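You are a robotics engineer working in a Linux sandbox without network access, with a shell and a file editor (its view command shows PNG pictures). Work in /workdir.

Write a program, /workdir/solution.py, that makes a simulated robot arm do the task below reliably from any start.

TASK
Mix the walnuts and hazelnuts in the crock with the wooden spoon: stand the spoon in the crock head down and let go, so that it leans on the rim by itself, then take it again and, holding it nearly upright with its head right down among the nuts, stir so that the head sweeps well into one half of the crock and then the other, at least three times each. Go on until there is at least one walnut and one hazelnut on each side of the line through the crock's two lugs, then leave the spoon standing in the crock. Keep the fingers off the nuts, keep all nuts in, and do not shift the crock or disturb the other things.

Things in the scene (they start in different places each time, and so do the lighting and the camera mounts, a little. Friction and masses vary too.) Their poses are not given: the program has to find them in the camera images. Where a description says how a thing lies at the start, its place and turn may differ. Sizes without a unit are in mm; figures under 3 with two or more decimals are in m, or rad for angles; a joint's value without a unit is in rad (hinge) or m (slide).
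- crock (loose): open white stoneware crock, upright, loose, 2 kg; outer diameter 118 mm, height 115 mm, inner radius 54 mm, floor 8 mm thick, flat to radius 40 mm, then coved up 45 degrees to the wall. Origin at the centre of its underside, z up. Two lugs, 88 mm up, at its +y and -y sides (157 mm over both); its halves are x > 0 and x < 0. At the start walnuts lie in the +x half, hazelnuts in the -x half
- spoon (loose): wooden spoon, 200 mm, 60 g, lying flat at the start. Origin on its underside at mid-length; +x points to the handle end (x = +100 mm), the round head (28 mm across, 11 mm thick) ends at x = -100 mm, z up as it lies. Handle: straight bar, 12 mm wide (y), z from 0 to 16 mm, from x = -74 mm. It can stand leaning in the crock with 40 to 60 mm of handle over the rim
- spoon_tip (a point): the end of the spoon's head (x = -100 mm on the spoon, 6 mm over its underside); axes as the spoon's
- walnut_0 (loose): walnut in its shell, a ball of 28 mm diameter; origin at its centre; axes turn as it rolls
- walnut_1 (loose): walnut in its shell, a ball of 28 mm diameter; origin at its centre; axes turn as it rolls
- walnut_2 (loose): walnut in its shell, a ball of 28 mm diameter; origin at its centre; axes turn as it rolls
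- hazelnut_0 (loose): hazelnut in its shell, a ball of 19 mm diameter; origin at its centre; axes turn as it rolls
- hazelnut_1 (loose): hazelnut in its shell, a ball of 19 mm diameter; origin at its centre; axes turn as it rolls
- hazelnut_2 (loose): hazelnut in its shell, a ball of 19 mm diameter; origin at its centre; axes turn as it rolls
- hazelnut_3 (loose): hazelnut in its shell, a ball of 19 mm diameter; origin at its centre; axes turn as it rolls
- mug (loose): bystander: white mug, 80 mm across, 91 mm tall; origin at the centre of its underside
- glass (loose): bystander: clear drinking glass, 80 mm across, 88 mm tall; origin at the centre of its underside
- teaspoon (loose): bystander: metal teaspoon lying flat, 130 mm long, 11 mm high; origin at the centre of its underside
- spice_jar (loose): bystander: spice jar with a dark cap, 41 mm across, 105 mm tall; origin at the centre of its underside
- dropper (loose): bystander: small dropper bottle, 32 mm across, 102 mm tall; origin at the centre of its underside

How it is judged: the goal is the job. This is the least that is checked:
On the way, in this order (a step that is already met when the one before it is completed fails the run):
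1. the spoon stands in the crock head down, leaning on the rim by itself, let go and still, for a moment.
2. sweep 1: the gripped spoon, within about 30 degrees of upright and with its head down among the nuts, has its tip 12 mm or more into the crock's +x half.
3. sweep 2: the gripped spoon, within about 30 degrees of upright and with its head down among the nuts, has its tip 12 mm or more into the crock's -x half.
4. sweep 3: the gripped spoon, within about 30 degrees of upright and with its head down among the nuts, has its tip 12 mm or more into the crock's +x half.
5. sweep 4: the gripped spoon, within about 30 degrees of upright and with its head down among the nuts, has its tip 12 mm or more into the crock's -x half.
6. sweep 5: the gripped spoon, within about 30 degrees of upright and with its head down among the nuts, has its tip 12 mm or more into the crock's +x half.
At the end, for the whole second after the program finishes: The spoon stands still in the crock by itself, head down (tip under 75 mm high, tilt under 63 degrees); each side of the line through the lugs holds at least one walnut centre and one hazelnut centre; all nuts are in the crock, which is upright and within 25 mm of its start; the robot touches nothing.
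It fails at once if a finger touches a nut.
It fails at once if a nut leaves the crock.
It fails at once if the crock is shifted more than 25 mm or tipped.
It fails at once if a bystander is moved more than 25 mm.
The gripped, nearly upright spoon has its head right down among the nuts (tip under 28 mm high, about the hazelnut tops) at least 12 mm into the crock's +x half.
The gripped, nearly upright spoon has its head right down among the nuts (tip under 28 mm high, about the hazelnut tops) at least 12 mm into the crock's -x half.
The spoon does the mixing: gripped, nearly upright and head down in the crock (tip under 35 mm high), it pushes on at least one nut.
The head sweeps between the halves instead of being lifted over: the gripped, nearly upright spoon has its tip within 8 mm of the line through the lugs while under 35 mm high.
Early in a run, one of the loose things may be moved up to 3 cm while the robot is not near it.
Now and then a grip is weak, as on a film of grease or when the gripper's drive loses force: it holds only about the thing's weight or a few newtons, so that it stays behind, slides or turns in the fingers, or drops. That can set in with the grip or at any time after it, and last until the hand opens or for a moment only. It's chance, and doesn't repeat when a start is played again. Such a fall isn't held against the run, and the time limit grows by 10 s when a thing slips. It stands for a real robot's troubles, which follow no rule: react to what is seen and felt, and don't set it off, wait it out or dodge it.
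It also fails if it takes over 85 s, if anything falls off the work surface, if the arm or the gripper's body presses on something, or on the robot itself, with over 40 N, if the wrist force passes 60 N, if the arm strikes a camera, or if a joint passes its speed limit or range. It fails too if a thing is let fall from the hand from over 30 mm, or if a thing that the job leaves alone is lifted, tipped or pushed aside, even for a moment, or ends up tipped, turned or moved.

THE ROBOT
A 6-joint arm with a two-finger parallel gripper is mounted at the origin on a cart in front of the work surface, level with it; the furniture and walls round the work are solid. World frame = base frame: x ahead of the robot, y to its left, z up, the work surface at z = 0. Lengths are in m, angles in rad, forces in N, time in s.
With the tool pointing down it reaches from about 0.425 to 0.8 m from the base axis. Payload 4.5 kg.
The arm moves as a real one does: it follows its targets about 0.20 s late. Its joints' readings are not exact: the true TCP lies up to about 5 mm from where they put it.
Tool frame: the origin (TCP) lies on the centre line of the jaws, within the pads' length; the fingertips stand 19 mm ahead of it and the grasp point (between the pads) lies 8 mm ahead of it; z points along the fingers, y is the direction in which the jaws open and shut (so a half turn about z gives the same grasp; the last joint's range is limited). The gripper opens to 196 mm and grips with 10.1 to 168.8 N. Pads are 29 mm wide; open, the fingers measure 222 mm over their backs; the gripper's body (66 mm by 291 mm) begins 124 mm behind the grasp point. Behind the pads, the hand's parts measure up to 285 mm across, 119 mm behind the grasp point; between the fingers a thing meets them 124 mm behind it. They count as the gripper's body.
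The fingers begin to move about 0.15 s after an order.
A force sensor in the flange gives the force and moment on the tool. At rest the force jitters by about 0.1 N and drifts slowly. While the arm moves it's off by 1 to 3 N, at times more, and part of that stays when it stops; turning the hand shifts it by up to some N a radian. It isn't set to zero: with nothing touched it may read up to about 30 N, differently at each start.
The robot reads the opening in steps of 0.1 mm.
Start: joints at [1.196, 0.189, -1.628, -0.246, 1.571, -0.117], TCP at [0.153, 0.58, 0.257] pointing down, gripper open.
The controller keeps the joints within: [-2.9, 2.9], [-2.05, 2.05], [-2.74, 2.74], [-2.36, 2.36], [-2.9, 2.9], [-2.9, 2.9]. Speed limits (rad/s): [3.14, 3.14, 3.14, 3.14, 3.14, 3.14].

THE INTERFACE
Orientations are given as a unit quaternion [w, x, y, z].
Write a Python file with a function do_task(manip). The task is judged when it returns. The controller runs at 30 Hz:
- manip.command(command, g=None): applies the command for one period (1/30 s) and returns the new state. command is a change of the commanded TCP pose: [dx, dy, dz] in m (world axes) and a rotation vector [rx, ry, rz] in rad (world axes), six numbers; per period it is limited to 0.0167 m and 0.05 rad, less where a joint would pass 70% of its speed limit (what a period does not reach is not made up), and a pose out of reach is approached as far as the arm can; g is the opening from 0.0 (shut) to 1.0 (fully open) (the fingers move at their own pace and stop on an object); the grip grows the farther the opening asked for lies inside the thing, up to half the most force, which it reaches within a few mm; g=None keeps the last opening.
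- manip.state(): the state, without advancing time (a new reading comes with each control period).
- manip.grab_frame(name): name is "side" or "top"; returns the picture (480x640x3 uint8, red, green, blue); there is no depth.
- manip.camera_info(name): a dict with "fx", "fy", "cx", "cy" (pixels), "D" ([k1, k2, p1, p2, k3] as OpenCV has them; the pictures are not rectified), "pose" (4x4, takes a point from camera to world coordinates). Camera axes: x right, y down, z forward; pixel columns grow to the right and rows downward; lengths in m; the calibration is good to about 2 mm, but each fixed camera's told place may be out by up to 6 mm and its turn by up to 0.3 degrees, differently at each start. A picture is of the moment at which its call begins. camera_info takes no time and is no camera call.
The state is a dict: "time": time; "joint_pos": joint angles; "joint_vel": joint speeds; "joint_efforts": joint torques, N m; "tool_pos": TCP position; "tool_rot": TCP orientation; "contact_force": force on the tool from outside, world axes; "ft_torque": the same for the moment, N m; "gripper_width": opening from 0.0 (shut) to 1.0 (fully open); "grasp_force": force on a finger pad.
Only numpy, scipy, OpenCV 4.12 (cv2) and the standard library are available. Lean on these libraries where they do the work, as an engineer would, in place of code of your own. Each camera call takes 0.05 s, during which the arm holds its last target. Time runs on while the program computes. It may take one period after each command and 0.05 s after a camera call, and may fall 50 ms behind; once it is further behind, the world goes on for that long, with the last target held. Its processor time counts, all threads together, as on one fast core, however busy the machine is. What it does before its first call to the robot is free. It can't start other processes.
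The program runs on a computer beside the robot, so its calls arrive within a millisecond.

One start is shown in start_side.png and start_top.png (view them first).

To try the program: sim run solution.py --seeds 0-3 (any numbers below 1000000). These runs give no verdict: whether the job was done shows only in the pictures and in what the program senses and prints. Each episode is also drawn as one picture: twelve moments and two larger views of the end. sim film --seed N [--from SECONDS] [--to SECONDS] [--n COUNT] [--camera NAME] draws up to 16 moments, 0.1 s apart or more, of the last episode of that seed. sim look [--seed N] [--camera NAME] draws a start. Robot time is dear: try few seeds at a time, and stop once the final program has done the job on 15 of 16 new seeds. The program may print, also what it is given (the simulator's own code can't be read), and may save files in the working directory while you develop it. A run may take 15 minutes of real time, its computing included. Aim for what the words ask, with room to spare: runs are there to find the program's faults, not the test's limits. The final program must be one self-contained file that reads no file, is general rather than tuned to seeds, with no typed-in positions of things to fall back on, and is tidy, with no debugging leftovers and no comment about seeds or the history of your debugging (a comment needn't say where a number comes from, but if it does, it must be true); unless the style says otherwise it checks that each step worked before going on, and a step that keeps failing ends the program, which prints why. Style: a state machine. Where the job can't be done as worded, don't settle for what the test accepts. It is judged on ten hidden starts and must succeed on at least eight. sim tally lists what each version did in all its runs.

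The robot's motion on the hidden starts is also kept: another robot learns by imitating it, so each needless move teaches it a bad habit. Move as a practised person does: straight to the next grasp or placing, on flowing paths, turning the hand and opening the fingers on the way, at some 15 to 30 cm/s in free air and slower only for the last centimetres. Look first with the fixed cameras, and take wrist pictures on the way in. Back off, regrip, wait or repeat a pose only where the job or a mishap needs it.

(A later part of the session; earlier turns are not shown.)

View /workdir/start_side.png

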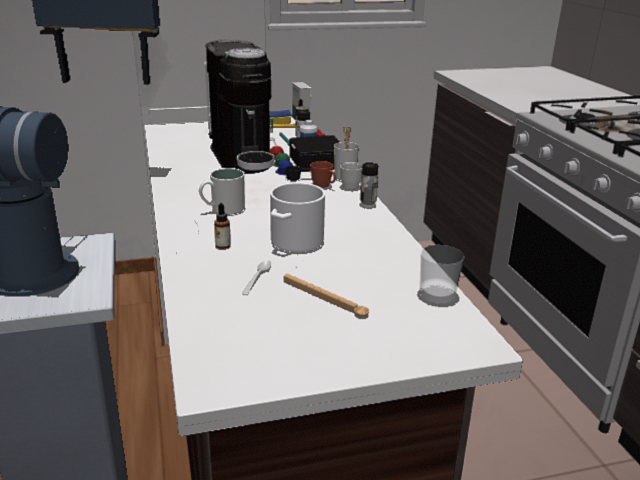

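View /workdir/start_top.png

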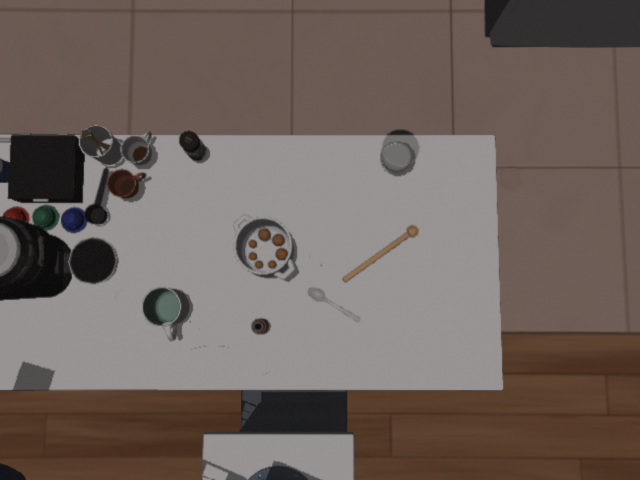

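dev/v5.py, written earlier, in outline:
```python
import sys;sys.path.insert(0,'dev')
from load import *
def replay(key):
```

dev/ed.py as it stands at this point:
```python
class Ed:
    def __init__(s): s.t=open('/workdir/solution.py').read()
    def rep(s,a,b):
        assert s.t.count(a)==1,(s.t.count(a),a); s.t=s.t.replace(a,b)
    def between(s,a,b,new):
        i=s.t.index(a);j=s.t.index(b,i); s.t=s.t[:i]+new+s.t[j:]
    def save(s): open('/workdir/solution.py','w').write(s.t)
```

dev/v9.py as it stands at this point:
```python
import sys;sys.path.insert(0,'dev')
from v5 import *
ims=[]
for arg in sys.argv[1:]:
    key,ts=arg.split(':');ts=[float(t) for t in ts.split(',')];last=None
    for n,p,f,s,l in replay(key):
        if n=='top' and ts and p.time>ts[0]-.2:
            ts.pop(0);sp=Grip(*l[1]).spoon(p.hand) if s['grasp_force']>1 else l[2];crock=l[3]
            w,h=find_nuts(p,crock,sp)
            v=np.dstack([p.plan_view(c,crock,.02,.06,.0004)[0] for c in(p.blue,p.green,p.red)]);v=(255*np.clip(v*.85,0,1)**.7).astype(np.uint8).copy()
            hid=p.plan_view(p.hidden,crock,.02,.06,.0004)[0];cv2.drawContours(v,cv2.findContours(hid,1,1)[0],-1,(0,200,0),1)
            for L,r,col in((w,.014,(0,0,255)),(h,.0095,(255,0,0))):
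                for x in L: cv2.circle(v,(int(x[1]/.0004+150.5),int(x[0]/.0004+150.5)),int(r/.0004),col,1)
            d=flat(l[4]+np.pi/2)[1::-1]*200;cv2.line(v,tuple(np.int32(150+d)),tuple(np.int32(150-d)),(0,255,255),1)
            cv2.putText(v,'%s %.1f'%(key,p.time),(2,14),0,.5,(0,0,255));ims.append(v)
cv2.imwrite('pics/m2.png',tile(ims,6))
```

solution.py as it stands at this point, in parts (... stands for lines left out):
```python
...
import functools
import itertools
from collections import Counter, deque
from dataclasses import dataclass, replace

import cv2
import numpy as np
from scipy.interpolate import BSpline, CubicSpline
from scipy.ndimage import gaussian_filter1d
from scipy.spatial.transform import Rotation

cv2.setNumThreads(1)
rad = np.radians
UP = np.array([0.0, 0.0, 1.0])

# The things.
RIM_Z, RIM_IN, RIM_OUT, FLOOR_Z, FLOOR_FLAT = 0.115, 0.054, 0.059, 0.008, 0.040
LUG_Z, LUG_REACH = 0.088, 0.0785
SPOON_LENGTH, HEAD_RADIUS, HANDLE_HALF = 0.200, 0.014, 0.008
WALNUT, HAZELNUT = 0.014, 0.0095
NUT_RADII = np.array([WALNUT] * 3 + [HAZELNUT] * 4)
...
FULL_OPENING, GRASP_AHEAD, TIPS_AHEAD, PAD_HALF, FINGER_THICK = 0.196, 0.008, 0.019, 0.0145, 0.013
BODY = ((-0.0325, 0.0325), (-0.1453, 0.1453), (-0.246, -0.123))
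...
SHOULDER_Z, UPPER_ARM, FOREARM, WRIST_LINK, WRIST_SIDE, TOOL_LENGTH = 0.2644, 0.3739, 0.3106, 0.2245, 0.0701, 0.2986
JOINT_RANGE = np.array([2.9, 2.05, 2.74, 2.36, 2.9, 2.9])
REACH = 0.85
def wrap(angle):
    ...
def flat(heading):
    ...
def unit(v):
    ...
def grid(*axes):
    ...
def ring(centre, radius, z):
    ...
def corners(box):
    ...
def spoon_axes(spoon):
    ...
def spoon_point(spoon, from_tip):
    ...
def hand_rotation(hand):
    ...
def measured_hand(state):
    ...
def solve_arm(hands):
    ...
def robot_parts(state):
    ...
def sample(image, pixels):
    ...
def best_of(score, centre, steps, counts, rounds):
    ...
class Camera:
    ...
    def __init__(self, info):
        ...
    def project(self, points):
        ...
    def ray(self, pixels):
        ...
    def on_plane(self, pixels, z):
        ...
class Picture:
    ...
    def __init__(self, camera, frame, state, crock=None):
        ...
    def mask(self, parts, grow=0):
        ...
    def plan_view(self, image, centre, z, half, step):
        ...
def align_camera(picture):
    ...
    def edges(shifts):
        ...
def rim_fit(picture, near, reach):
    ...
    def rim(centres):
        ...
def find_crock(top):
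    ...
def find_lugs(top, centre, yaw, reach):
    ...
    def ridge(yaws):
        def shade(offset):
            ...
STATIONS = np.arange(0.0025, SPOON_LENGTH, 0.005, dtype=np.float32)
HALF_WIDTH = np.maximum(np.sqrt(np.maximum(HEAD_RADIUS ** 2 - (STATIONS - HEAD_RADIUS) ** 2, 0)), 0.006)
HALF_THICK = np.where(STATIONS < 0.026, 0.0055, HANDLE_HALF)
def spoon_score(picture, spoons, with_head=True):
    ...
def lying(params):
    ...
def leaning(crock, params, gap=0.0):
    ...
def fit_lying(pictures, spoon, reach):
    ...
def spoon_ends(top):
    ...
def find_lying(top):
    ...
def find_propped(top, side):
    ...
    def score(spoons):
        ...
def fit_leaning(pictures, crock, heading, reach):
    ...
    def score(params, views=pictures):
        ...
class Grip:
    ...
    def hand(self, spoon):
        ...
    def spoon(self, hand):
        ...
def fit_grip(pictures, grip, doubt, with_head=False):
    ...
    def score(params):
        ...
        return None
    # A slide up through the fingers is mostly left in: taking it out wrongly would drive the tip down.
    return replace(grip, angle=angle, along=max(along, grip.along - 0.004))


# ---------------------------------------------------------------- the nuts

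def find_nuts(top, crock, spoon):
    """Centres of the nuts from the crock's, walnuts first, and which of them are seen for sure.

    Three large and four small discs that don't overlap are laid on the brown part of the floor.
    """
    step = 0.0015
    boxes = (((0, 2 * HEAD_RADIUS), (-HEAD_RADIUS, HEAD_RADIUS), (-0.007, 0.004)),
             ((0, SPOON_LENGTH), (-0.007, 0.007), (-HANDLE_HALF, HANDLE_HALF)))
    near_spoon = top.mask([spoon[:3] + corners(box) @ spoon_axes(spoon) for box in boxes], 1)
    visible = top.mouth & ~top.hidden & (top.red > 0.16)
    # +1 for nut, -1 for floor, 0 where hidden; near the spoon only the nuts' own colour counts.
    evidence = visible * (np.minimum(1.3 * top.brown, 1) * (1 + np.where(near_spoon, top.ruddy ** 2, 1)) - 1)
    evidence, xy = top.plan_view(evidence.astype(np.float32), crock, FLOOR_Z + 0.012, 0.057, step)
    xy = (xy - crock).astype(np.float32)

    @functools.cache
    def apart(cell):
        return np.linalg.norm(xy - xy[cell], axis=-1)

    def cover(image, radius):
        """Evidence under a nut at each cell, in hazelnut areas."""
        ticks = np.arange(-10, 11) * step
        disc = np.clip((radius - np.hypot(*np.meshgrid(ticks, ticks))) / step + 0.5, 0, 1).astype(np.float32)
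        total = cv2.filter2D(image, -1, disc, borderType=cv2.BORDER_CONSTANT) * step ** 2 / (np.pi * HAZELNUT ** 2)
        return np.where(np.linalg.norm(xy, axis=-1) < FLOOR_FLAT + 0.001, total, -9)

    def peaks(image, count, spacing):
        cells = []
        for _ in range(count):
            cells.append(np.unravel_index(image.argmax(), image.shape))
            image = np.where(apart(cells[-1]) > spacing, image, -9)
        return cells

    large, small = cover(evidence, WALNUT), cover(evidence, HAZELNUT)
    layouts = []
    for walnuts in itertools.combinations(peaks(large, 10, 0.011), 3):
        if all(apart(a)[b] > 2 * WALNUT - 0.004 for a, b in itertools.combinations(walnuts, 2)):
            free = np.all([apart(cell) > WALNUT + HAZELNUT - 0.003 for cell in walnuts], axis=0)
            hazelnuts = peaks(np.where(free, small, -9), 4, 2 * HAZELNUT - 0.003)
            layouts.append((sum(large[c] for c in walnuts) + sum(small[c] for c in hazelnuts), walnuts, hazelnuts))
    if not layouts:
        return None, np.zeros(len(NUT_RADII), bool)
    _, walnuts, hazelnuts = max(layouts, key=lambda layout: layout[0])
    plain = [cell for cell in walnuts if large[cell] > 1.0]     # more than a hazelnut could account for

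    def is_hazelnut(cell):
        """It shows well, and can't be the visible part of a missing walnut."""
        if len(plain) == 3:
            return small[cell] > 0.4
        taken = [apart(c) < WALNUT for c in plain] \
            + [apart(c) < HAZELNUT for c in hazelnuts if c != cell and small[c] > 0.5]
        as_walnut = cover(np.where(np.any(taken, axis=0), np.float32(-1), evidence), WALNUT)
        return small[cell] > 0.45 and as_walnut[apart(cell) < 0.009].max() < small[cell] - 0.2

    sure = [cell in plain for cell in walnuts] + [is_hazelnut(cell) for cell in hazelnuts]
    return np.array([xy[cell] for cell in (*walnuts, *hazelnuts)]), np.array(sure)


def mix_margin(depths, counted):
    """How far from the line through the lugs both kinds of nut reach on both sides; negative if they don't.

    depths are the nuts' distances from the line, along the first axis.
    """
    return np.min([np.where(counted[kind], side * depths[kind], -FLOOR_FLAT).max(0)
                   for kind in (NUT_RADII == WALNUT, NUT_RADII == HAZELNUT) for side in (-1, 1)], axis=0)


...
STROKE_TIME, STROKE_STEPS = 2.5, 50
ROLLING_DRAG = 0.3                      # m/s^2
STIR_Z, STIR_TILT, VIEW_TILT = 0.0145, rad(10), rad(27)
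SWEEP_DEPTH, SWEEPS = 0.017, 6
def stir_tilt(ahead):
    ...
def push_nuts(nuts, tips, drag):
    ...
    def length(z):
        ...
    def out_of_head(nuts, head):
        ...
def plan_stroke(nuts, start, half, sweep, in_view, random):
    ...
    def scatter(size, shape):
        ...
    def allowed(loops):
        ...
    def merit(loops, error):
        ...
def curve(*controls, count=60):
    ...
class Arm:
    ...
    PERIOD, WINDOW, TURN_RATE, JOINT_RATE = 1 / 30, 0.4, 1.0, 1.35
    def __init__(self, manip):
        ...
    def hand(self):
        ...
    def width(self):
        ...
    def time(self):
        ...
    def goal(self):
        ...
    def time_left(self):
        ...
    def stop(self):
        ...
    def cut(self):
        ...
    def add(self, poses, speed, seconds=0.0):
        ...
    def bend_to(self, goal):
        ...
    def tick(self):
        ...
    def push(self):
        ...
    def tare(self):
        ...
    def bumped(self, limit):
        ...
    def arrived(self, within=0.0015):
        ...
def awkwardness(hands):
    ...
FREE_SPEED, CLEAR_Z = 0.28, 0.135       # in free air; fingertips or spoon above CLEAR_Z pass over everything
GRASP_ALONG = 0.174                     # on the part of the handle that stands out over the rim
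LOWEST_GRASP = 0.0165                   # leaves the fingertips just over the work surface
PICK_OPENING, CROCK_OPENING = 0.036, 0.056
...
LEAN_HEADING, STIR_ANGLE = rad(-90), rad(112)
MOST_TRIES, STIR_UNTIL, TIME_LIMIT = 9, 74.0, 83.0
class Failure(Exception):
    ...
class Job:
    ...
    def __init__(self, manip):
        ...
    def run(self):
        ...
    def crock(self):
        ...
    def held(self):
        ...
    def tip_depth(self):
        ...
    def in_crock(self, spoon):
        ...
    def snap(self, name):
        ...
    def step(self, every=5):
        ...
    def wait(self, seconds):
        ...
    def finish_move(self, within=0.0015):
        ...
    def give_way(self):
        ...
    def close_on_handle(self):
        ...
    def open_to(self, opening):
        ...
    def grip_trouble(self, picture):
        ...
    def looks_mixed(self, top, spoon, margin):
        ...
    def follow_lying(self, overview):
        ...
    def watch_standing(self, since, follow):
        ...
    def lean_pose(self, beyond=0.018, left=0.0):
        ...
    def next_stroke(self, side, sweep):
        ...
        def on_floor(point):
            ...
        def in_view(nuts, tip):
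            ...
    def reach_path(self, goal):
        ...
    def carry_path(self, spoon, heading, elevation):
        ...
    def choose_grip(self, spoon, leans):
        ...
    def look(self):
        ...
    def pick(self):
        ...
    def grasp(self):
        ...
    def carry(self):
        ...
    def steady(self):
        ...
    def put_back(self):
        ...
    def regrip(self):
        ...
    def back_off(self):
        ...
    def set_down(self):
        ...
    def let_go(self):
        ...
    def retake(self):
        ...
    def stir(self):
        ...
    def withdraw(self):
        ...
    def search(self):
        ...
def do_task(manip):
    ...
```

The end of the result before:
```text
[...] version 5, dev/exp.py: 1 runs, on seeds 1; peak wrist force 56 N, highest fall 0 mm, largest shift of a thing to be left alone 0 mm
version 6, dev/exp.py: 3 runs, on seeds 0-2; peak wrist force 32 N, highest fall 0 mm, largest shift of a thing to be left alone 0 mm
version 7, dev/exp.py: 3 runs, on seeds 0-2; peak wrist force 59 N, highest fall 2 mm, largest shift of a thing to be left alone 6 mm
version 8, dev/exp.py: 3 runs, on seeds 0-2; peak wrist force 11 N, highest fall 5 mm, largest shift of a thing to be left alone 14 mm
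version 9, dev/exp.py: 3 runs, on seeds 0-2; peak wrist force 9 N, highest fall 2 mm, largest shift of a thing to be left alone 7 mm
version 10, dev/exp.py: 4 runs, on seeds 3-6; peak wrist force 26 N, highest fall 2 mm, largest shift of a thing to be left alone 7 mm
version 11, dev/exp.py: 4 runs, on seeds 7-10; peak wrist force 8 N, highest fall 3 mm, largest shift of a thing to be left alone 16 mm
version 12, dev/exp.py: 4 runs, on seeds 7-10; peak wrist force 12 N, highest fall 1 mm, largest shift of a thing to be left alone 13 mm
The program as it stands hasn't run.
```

```bash
cd /workdir && sed -n 312,342p solution.py; echo ......; sed -n 936,1012p solution.py
```

View /workdir/pics/film_45_9.png

```text

# ---------------------------------------------------------------- the spoon

STATIONS = np.arange(0.0025, SPOON_LENGTH, 0.005, dtype=np.float32)
HALF_WIDTH = np.maximum(np.sqrt(np.maximum(HEAD_RADIUS ** 2 - (STATIONS - HEAD_RADIUS) ** 2, 0)), 0.006)
HALF_THICK = np.where(STATIONS < 0.026, 0.0055, HANDLE_HALF)


def spoon_score(picture, spoons, with_head=True):
    """Evidence inside the outlines of spoon poses: about 1 for a whole spoon seen square on.

    Without its head it counts as a plain rod, which suits views where the head is mostly hidden.
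    """
    camera = picture.camera
    width, thickness = (HALF_WIDTH, HALF_THICK) if with_head else (np.full_like(STATIONS, 0.006), 0.007)
    along, across, up = spoon_axes(spoons)
    view = spoons[:, :3] + along * SPOON_LENGTH / 2 - camera.place
    sideways = np.cross(unit(view), along)
    square_on = np.linalg.norm(sideways, axis=1, keepdims=True)
    sideways /= square_on
    half = (np.abs(np.sum(sideways * across, 1, keepdims=True)) * width
            + np.abs(np.sum(sideways * up, 1, keepdims=True)) * thickness).astype(np.float32)
    to_image = camera.axes @ camera.matrix.T
    tip, along, sideways = ((v @ to_image).astype(np.float32).T[:, :, None]
                            for v in (spoons[:, :3] - camera.place, along, sideways))
    line, total = tip + STATIONS * along, 0
    for share in (-0.67, 0.0, 0.67):
        u, v, depth = line + share * half * sideways
        total += (cv2.remap(picture.spoon_evidence, u / depth, v / depth, cv2.INTER_LINEAR) * half).sum(1)
    return total * square_on[:, 0] / (3 * HALF_WIDTH.sum())

......

    def follow_lying(self, overview):
        """Bring the lying spoon's pose up to date; returns the newest top picture that still shows all of it."""
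        top, side = self.latest["top"], self.latest.get("side")
        if not sample(top.mask(top.parts, 15), top.camera.project(spoon_point(self.spoon, STATIONS[:, None]))).any():
            overview = top
        earlier = fit_lying([overview], self.spoon, 0.042)[0] if overview else None
        if not (side and side.camera.aligned):
            self.spoon = earlier if overview else self.spoon
            return overview
        spoon, score = fit_lying([top, side], self.spoon, 0.042)
        if overview and score > 0.3 and sum(spoon_score(view, earlier[None])[0] for view in (top, side)) < score - 0.2:
            apart = spoon_point(spoon, GRASP_ALONG) - spoon_point(earlier, GRASP_ALONG)
            overview = overview if np.linalg.norm(apart) < 0.006 else None
        if overview:
            self.spoon, _ = fit_lying([overview, top, side], earlier, 0.006)
        elif score > 0.3:
            self.spoon = spoon
        return overview

    def watch_standing(self, since, follow):
        """Finish the move while watching the spoon; true once it is seen to stand still in the crock.

        With a grip to follow, the move is bent to end with the open fingers round the handle.
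        """
        arm, fits, deadline = self.arm, [], self.arm.time + max(self.arm.time_left, 0) + 3.0
        while arm.time < deadline:
            picture = self.step(4)
            if picture and picture is self.latest["top"] and picture.time > since:
                floor = picture.camera.project(ring(self.crock, 0.03, FLOOR_Z))
                if sample(picture.mask(picture.parts), floor).mean() < 0.2:
                    views = [picture] + [view for view in [self.latest["side"]] if view.time > since]
                    spoon, _ = fit_leaning(views, self.crock, self.spoon[3], rad(40))
                    if spoon_score(picture, spoon[None])[0] < 0.2:
                        return False
                    self.spoon = spoon
                    fits.append((picture.time, spoon_point(spoon, GRASP_ALONG)))
                    if follow:
                        if abs(spoon[3] - follow.spoon(arm.goal)[3]) > rad(35):
                            return False
                        if arm.time_left > 0 or np.linalg.norm((follow.hand(spoon) - arm.goal)[:3]) > 0.004:
                            arm.bend_to(follow.hand(spoon))
            steady = [t for t, place in fits if np.linalg.norm(place - fits[-1][1]) < 0.004]
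            if arm.arrived(0.002) and steady and steady[-1] - steady[0] > 0.6:
                return True
        return False

    # ---- planning

    def lean_pose(self, beyond=0.018, left=0.0):
        """The spoon a hair short of resting on the floor and the rim, its tip beyond the crock's centre."""
        return leaning(self.crock, np.array([LEAN_HEADING, -beyond, left, 0.001]), gap=0.001)

    def next_stroke(self, side, sweep):
        """Spoon poses for one loop, first into the given half; it ends tilted enough to show the floor."""
        spoon, crock, camera = self.grip.spoon(self.arm.goal), self.crock, self.cameras["top"]
        turn = np.exp(1j * LEAN_HEADING)

        def on_floor(point):
            """Where on the floor the top camera sees a point given from the crock's underside."""
            return complex(*camera.on_plane(camera.project(point + np.r_[crock, 0]), FLOOR_Z + 0.012)[:2] - crock) / turn

        mouth = on_floor(RIM_Z * UP)
        handle = on_floor(STIR_Z * UP + 0.15 * spoon_axes(np.r_[0, 0, 0, LEAN_HEADING, np.pi / 2 - VIEW_TILT])[0])

        def in_view(nuts, tip):
            from_tip = (nuts - tip) * abs(handle) / handle
            return (np.abs(nuts - mouth) < RIM_IN - 0.002) & ((from_tip.real < 0) | (np.abs(from_tip.imag) > 0.011))

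        tips = plan_stroke(self.nuts @ [1, 1j] / turn, complex(*spoon[:2] - crock) / turn,
                           side * np.exp(1j * self.lug_yaw) / turn, sweep, in_view, self.random)
        share = np.linspace(0, 1, len(tips))
        leaving, ending = np.clip(1 - share / 0.22, 0, 1), np.clip((share - 0.78) / 0.22, 0, 1)
        tilts = (1 - leaving - ending) * stir_tilt(tips.real) + leaving * (np.pi / 2 - spoon[4]) \
            + ending * min(VIEW_TILT, np.pi / 2 - self.lean_pose(-tips[-1].real)[4] - rad(3))
        heights = STIR_Z + np.maximum(np.abs(tips) - FLOOR_FLAT + 0.002, 0) + leaving * max(spoon[2] - STIR_Z, 0)
        return np.c_[crock + np.c_[(tips * turn).real, (tips * turn).imag], heights,
```

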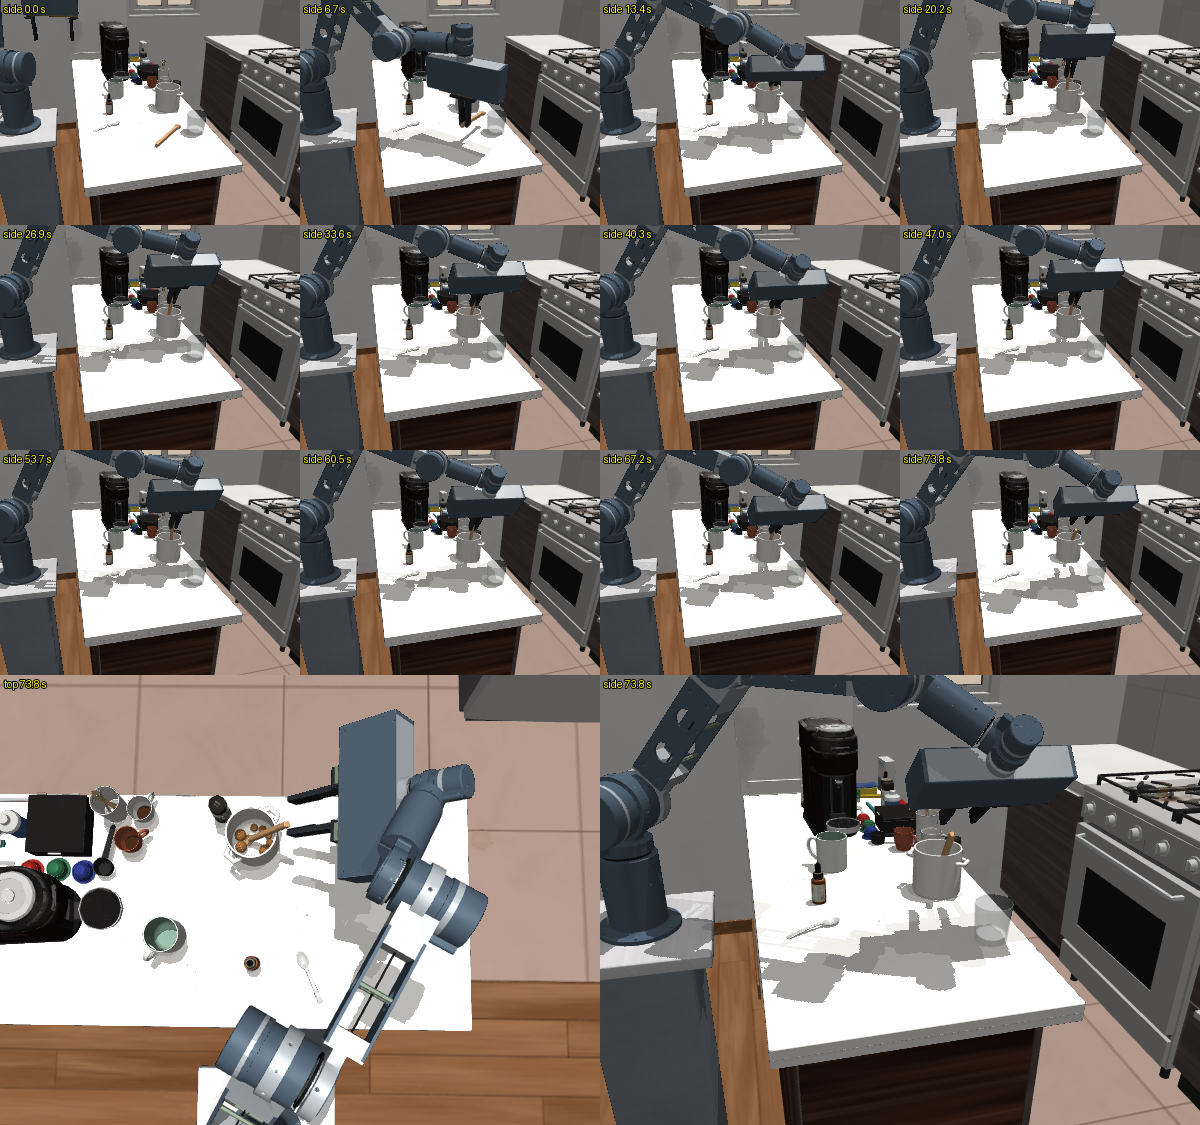

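```bash
cd /workdir && cat > dev/v9.py <<'E'
import sys;sys.path.insert(0,'dev')
from v5 import *
def looks(key):
    M=pickle.load(open(f'data/nut_{key}.pkl','rb'));ts=[m[0] for m in M]
    for n,p,f,s,l in replay(key):
        if n=='top' and any(abs(p.time-t)<.01 for t in ts):
            sp=Grip(*l[1]).spoon(p.hand) if s['grasp_force']>1 else l[2]
            yield p,l[3],sp,l[4]
def draw(p,crock,sp,yaw,nuts,sure,txt):
    v=np.dstack([p.plan_view(c,crock,.02,.06,.0004)[0] for c in(p.blue,p.green,p.red)]);v=(255*np.clip(v*.85,0,1)**.7).astype(np.uint8).copy()
    hid=p.plan_view(p.hidden,crock,.02,.06,.0004)[0];cv2.drawContours(v,cv2.findContours(hid,1,1)[0],-1,(0,200,0),1)
    if nuts is not None:
      for x,r,s in zip(nuts,NUT_RADII,sure):
        cv2.circle(v,(int(x[1]/.0004+150.5),int(x[0]/.0004+150.5)),int(r/.0004),((0,0,255) if r>.01 else (255,0,0)) if s else (255,0,255) if r>.01 else (255,255,0),1)
    d=flat(yaw+np.pi/2)[1::-1]*200;cv2.line(v,tuple(np.int32(150+d)),tuple(np.int32(150-d)),(0,255,255),1)
    cv2.putText(v,txt,(2,14),0,.5,(0,0,255));return v
if __name__=='__main__':
  ims=[]
  for key in sys.argv[1:]:
    for p,crock,sp,yaw in list(looks(key))[:6]:
        ims.append(draw(p,crock,sp,yaw,*find_nuts(p,crock,sp),'%s %.1f'%(key,p.time)))
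  cv2.imwrite('pics/m2.png',tile(ims,6))
E
python3 dev/v9.py 8350 9959 7256 7360
```

View /workdir/pics/m2.png

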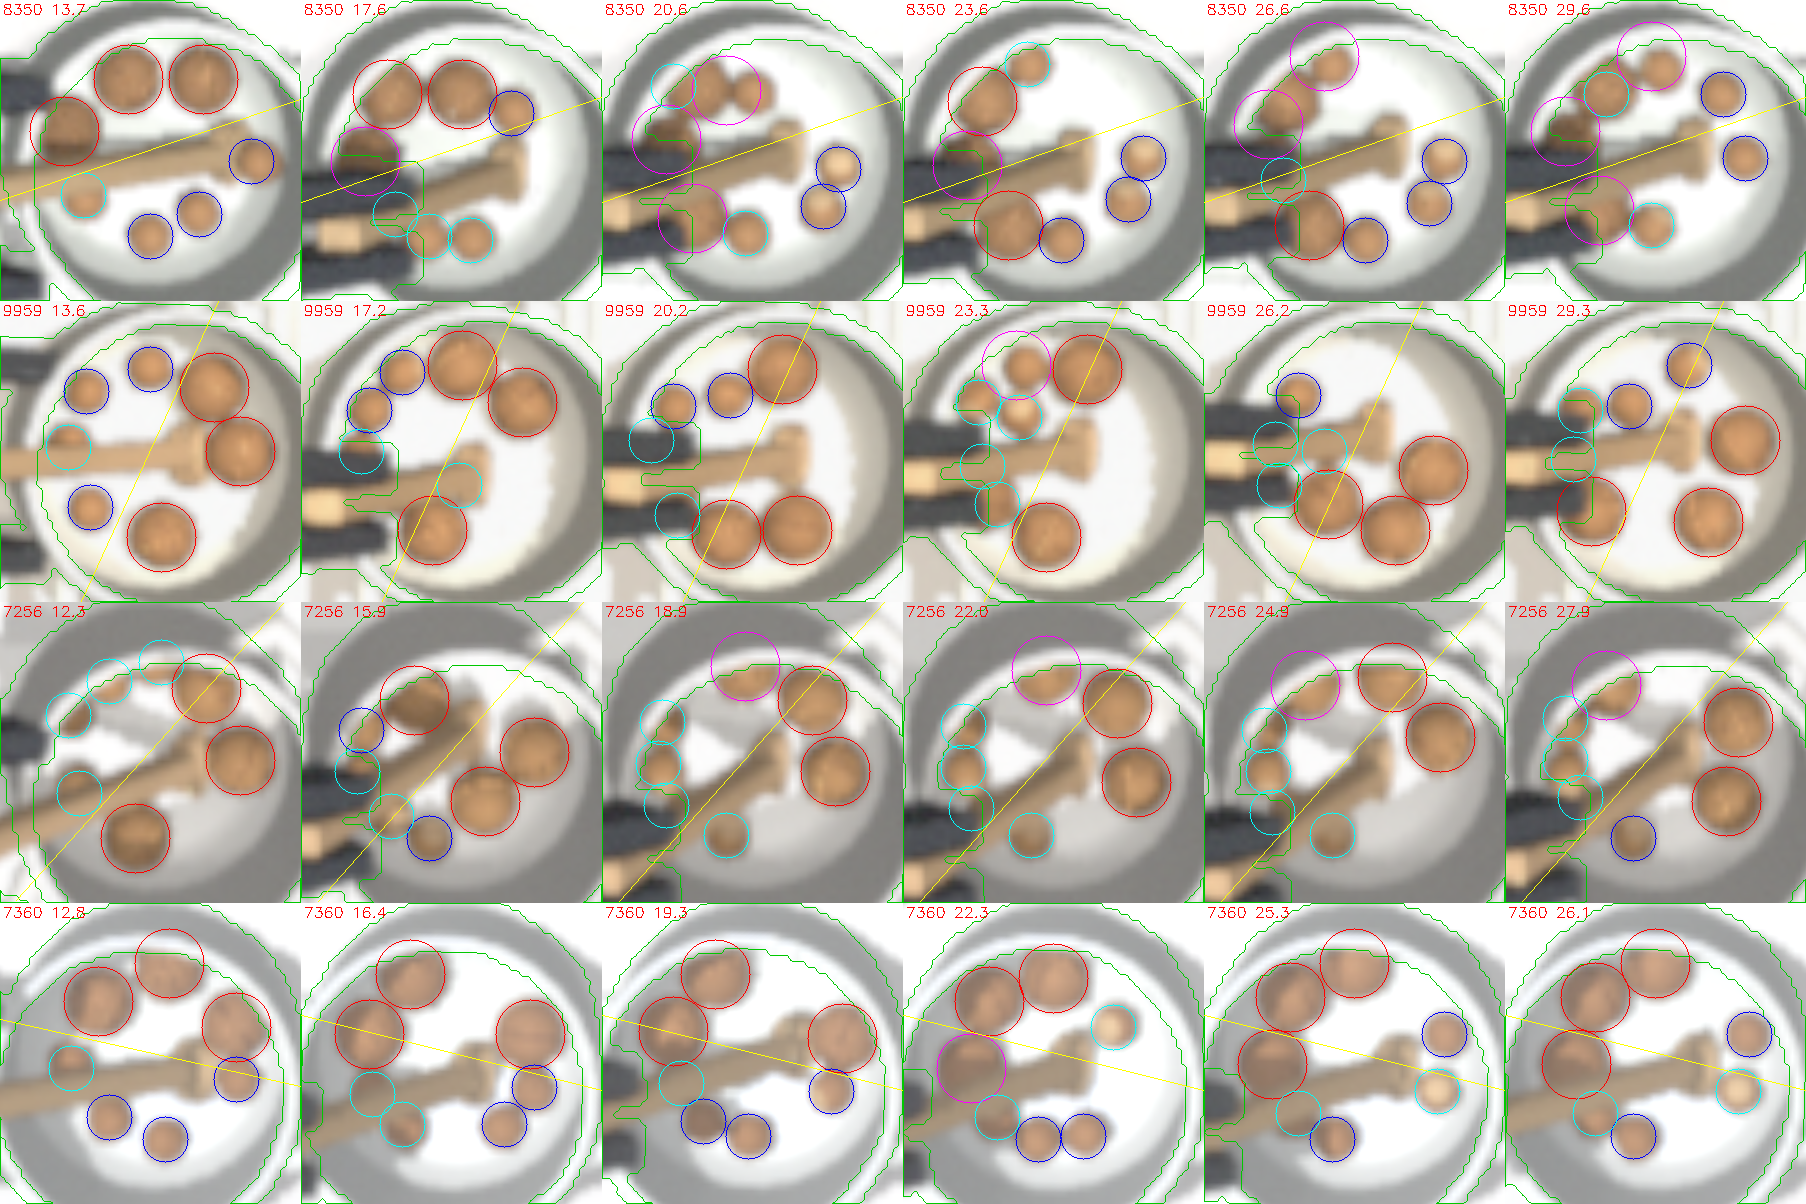

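```bash
cd /workdir && cp solution.py dev/sol_v12.py && cat > dev/e1.py <<'E'
from ed import Ed
e=Ed()
e.between('def find_nuts(','def mix_margin(','''FLOOR_CELLS = grid(*[np.arange(-20, 21) * 0.002] * 2)
FLOOR_CELLS = FLOOR_CELLS[np.linalg.norm(FLOOR_CELLS, axis=1) < FLOOR_FLAT - 0.001]
KINDS = (NUT_RADII == HAZELNUT).astype(int)
# For two nuts by the sum of their kinds: the pairs of cells too close for both.
CLASHES = [cdist(FLOOR_CELLS, FLOOR_CELLS) < 2 * np.sqrt(product) - 0.003
           for product in (WALNUT ** 2, WALNUT * HAZELNUT, HAZELNUT ** 2)]


def nut_cover(top, crock, spoon):
    """How much nut less bare floor a walnut and a hazelnut on each floor cell would cover, in hazelnut areas."""
    step = 0.001
    boxes = (((0, 2 * HEAD_RADIUS), (-HEAD_RADIUS, HEAD_RADIUS), (-0.007, 0.004)),
             ((0, SPOON_LENGTH), (-0.007, 0.007), (-HANDLE_HALF, HANDLE_HALF)))
    near_spoon = top.mask([spoon[:3] + corners(box) @ spoon_axes(spoon) for box in boxes], 1)
    visible = top.mouth & ~top.hidden & (top.red > 0.16)
    # +1 for nut, -1 for floor, 0 where hidden; near the spoon only the nuts' own colour counts.
    evidence = visible * (np.minimum(1.3 * top.brown, 1) * (1 + np.where(near_spoon, top.ruddy ** 2, 1)) - 1)
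    distance = np.hypot(*np.meshgrid(*[np.arange(-15, 16) * step] * 2))
    covers = []
    for radius in (WALNUT, HAZELNUT):
        plan, _ = top.plan_view(evidence.astype(np.float32), crock, FLOOR_Z + radius, 0.056, step)
        disc = np.clip((radius - distance) / step + 0.5, 0, 1) * step ** 2 / (np.pi * HAZELNUT ** 2)
        covers.append(sample(cv2.filter2D(plan, -1, disc), (FLOOR_CELLS[None, :, ::-1] + 0.056) / step)[0])
    return np.array(covers)


def find_nuts(top, crock, spoon, lug_yaw, random):
    """Centres of the nuts from the crock's, walnuts first, and how plainly the picture shows them mixed.

    Three large and four small discs are laid on the floor, from many random beginnings, so as
    to cover the most nut.  That is done again with one kind barred from one half; the second
    result is the cover that the best such unmixed layout loses, in hazelnut areas.
    """
    tries = 24
    covers = np.repeat(nut_cover(top, crock, spoon)[None], 5, axis=0)
    for case, (kind, side) in enumerate(itertools.product((0, 1), (-1, 1)), 1):
        covers[case, kind, side * FLOOR_CELLS @ flat(lug_yaw)[:2] > 0.002] = -9
    covers = np.repeat(covers.swapaxes(0, 1), tries, axis=1)
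    jitter = random.random((2 * 5 * tries, len(FLOOR_CELLS)), np.float32)
    cells = {}
    for noise in (1.2, 0.8, 0.5, 0.25, 0, 0):
        for nut, kind in enumerate(KINDS):
            cells.pop(nut, None)
            blocked = functools.reduce(np.logical_or, (CLASHES[kind + KINDS[other]][at] for other, at in cells.items()), False)
            shaken = covers[kind] + noise * jitter[random.integers(5 * tries):][:5 * tries]
            cells[nut] = (shaken - np.float32(9) * blocked).argmax(1)
    totals = sum(covers[KINDS[nut], np.arange(5 * tries), at] for nut, at in cells.items())
    best = totals.argmax()
    return FLOOR_CELLS[[at[best] for at in cells.values()]], totals[best] - totals[tries:].max()


''')
e.rep('from scipy.spatial.transform','from scipy.spatial.distance import cdist\nfrom scipy.spatial.transform')
e.save()
E
cd dev && python3 e1.py && cd .. && python3 - <<'E'
s=open('dev/v9.py').read()
s=s[:s.index("if __name__")]+'''if __name__=='__main__':
  import time
  ims=[]
  for key in sys.argv[1:]:
    for p,crock,sp,yaw in list(looks(key))[:6]:
        t=time.time();R=[find_nuts(p,crock,sp,yaw,np.random.default_rng(i)) for i in range(5)];t=(time.time()-t)/5
        print(key,'%.1f %.3f'%(p.time,t),np.array([r[1] for r in R]),[int(1e3*np.abs(r[0][:,None]-R[0][0]).sum(2).min(1).max()) for r in R])
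        ims.append(draw(p,crock,sp,yaw,R[0][0],[1]*7,'%s %.1f  %.2f'%(key,p.time,R[0][1])))
  cv2.imwrite('pics/m2.png',tile(ims,6))
'''
open('dev/v9.py','w').write(s)
E
OMP_NUM_THREADS=1 python3 dev/v9.py 8350 9959 7256 7360
```

View /workdir/pics/m2.png

```text
8350 13.7 0.015 [0. 0. 0. 0. 0.] [0, 0, 0, 0, 0]
8350 17.6 0.015 [0.     0.0002 0.     0.     0.    ] [0, 2, 0, 0, 0]
8350 20.6 0.015 [0.6916 0.6916 0.6916 0.0653 0.6916] [0, 0, 0, 14, 0]
8350 23.6 0.013 [0.     0.0978 0.     0.4588 0.    ] [0, 18, 4, 10, 4]
8350 26.6 0.014 [0.    0.    0.    0.    0.228] [0, 9, 8, 0, 10]
8350 29.6 0.015 [0.3042 0.3042 0.3042 0.3674 0.3042] [0, 0, 0, 0, 0]
9959 13.6 0.014 [0. 0. 0. 0. 0.] [0, 0, 0, 0, 0]
9959 17.2 0.014 [0.     0.0262 0.0165 0.0262 0.0165] [0, 28, 28, 28, 28]
9959 20.2 0.014 [0. 0. 0. 0. 0.] [0, 0, 0, 0, 0]
9959 23.3 0.015 [0. 0. 0. 0. 0.] [0, 2, 4, 2, 6]
9959 26.2 0.015 [0. 0. 0. 0. 0.] [0, 0, 0, 0, 0]
9959 29.3 0.014 [0. 0. 0. 0. 0.] [0, 0, 0, 0, 0]
7256 12.3 0.015 [0. 0. 0. 0. 0.] [0, 0, 0, 0, 0]
7256 15.9 0.016 [0.5533 0.5427 0.4988 0.4599 0.586 ] [0, 0, 0, 0, 0]
7256 18.9 0.015 [0.2389 0.2389 0.2377 0.2377 0.2614] [0, 0, 0, 0, 0]
7256 22.0 0.015 [0.2854 0.3122 0.3122 0.3357 0.3372] [0, 4, 4, 4, 4]
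7256 24.9 0.014 [0.4862 0.4747 0.4862 0.4516 0.3937] [0, 0, 0, 0, 2]
7256 27.9 0.014 [0.2735 0.2828 0.2955 0.2735 0.2735] [0, 4, 4, 0, 0]
7360 12.8 0.014 [0. 0. 0. 0. 0.] [0, 0, 0, 0, 0]
7360 16.4 0.014 [0. 0. 0. 0. 0.] [0, 0, 0, 0, 0]
7360 19.3 0.014 [0. 0. 0. 0. 0.] [0, 0, 0, 0, 0]
7360 22.3 0.015 [0.463 0.463 0.463 0.463 0.463] [0, 0, 0, 0, 0]
7360 25.3 0.015 [0.5536 0.5536 0.5536 0.5536 0.5536] [0, 0, 0, 0, 0]
7360 26.1 0.015 [0.5359 0.5359 0.5359 0.5359 0.5359] [0, 0, 0, 0, 0]
```

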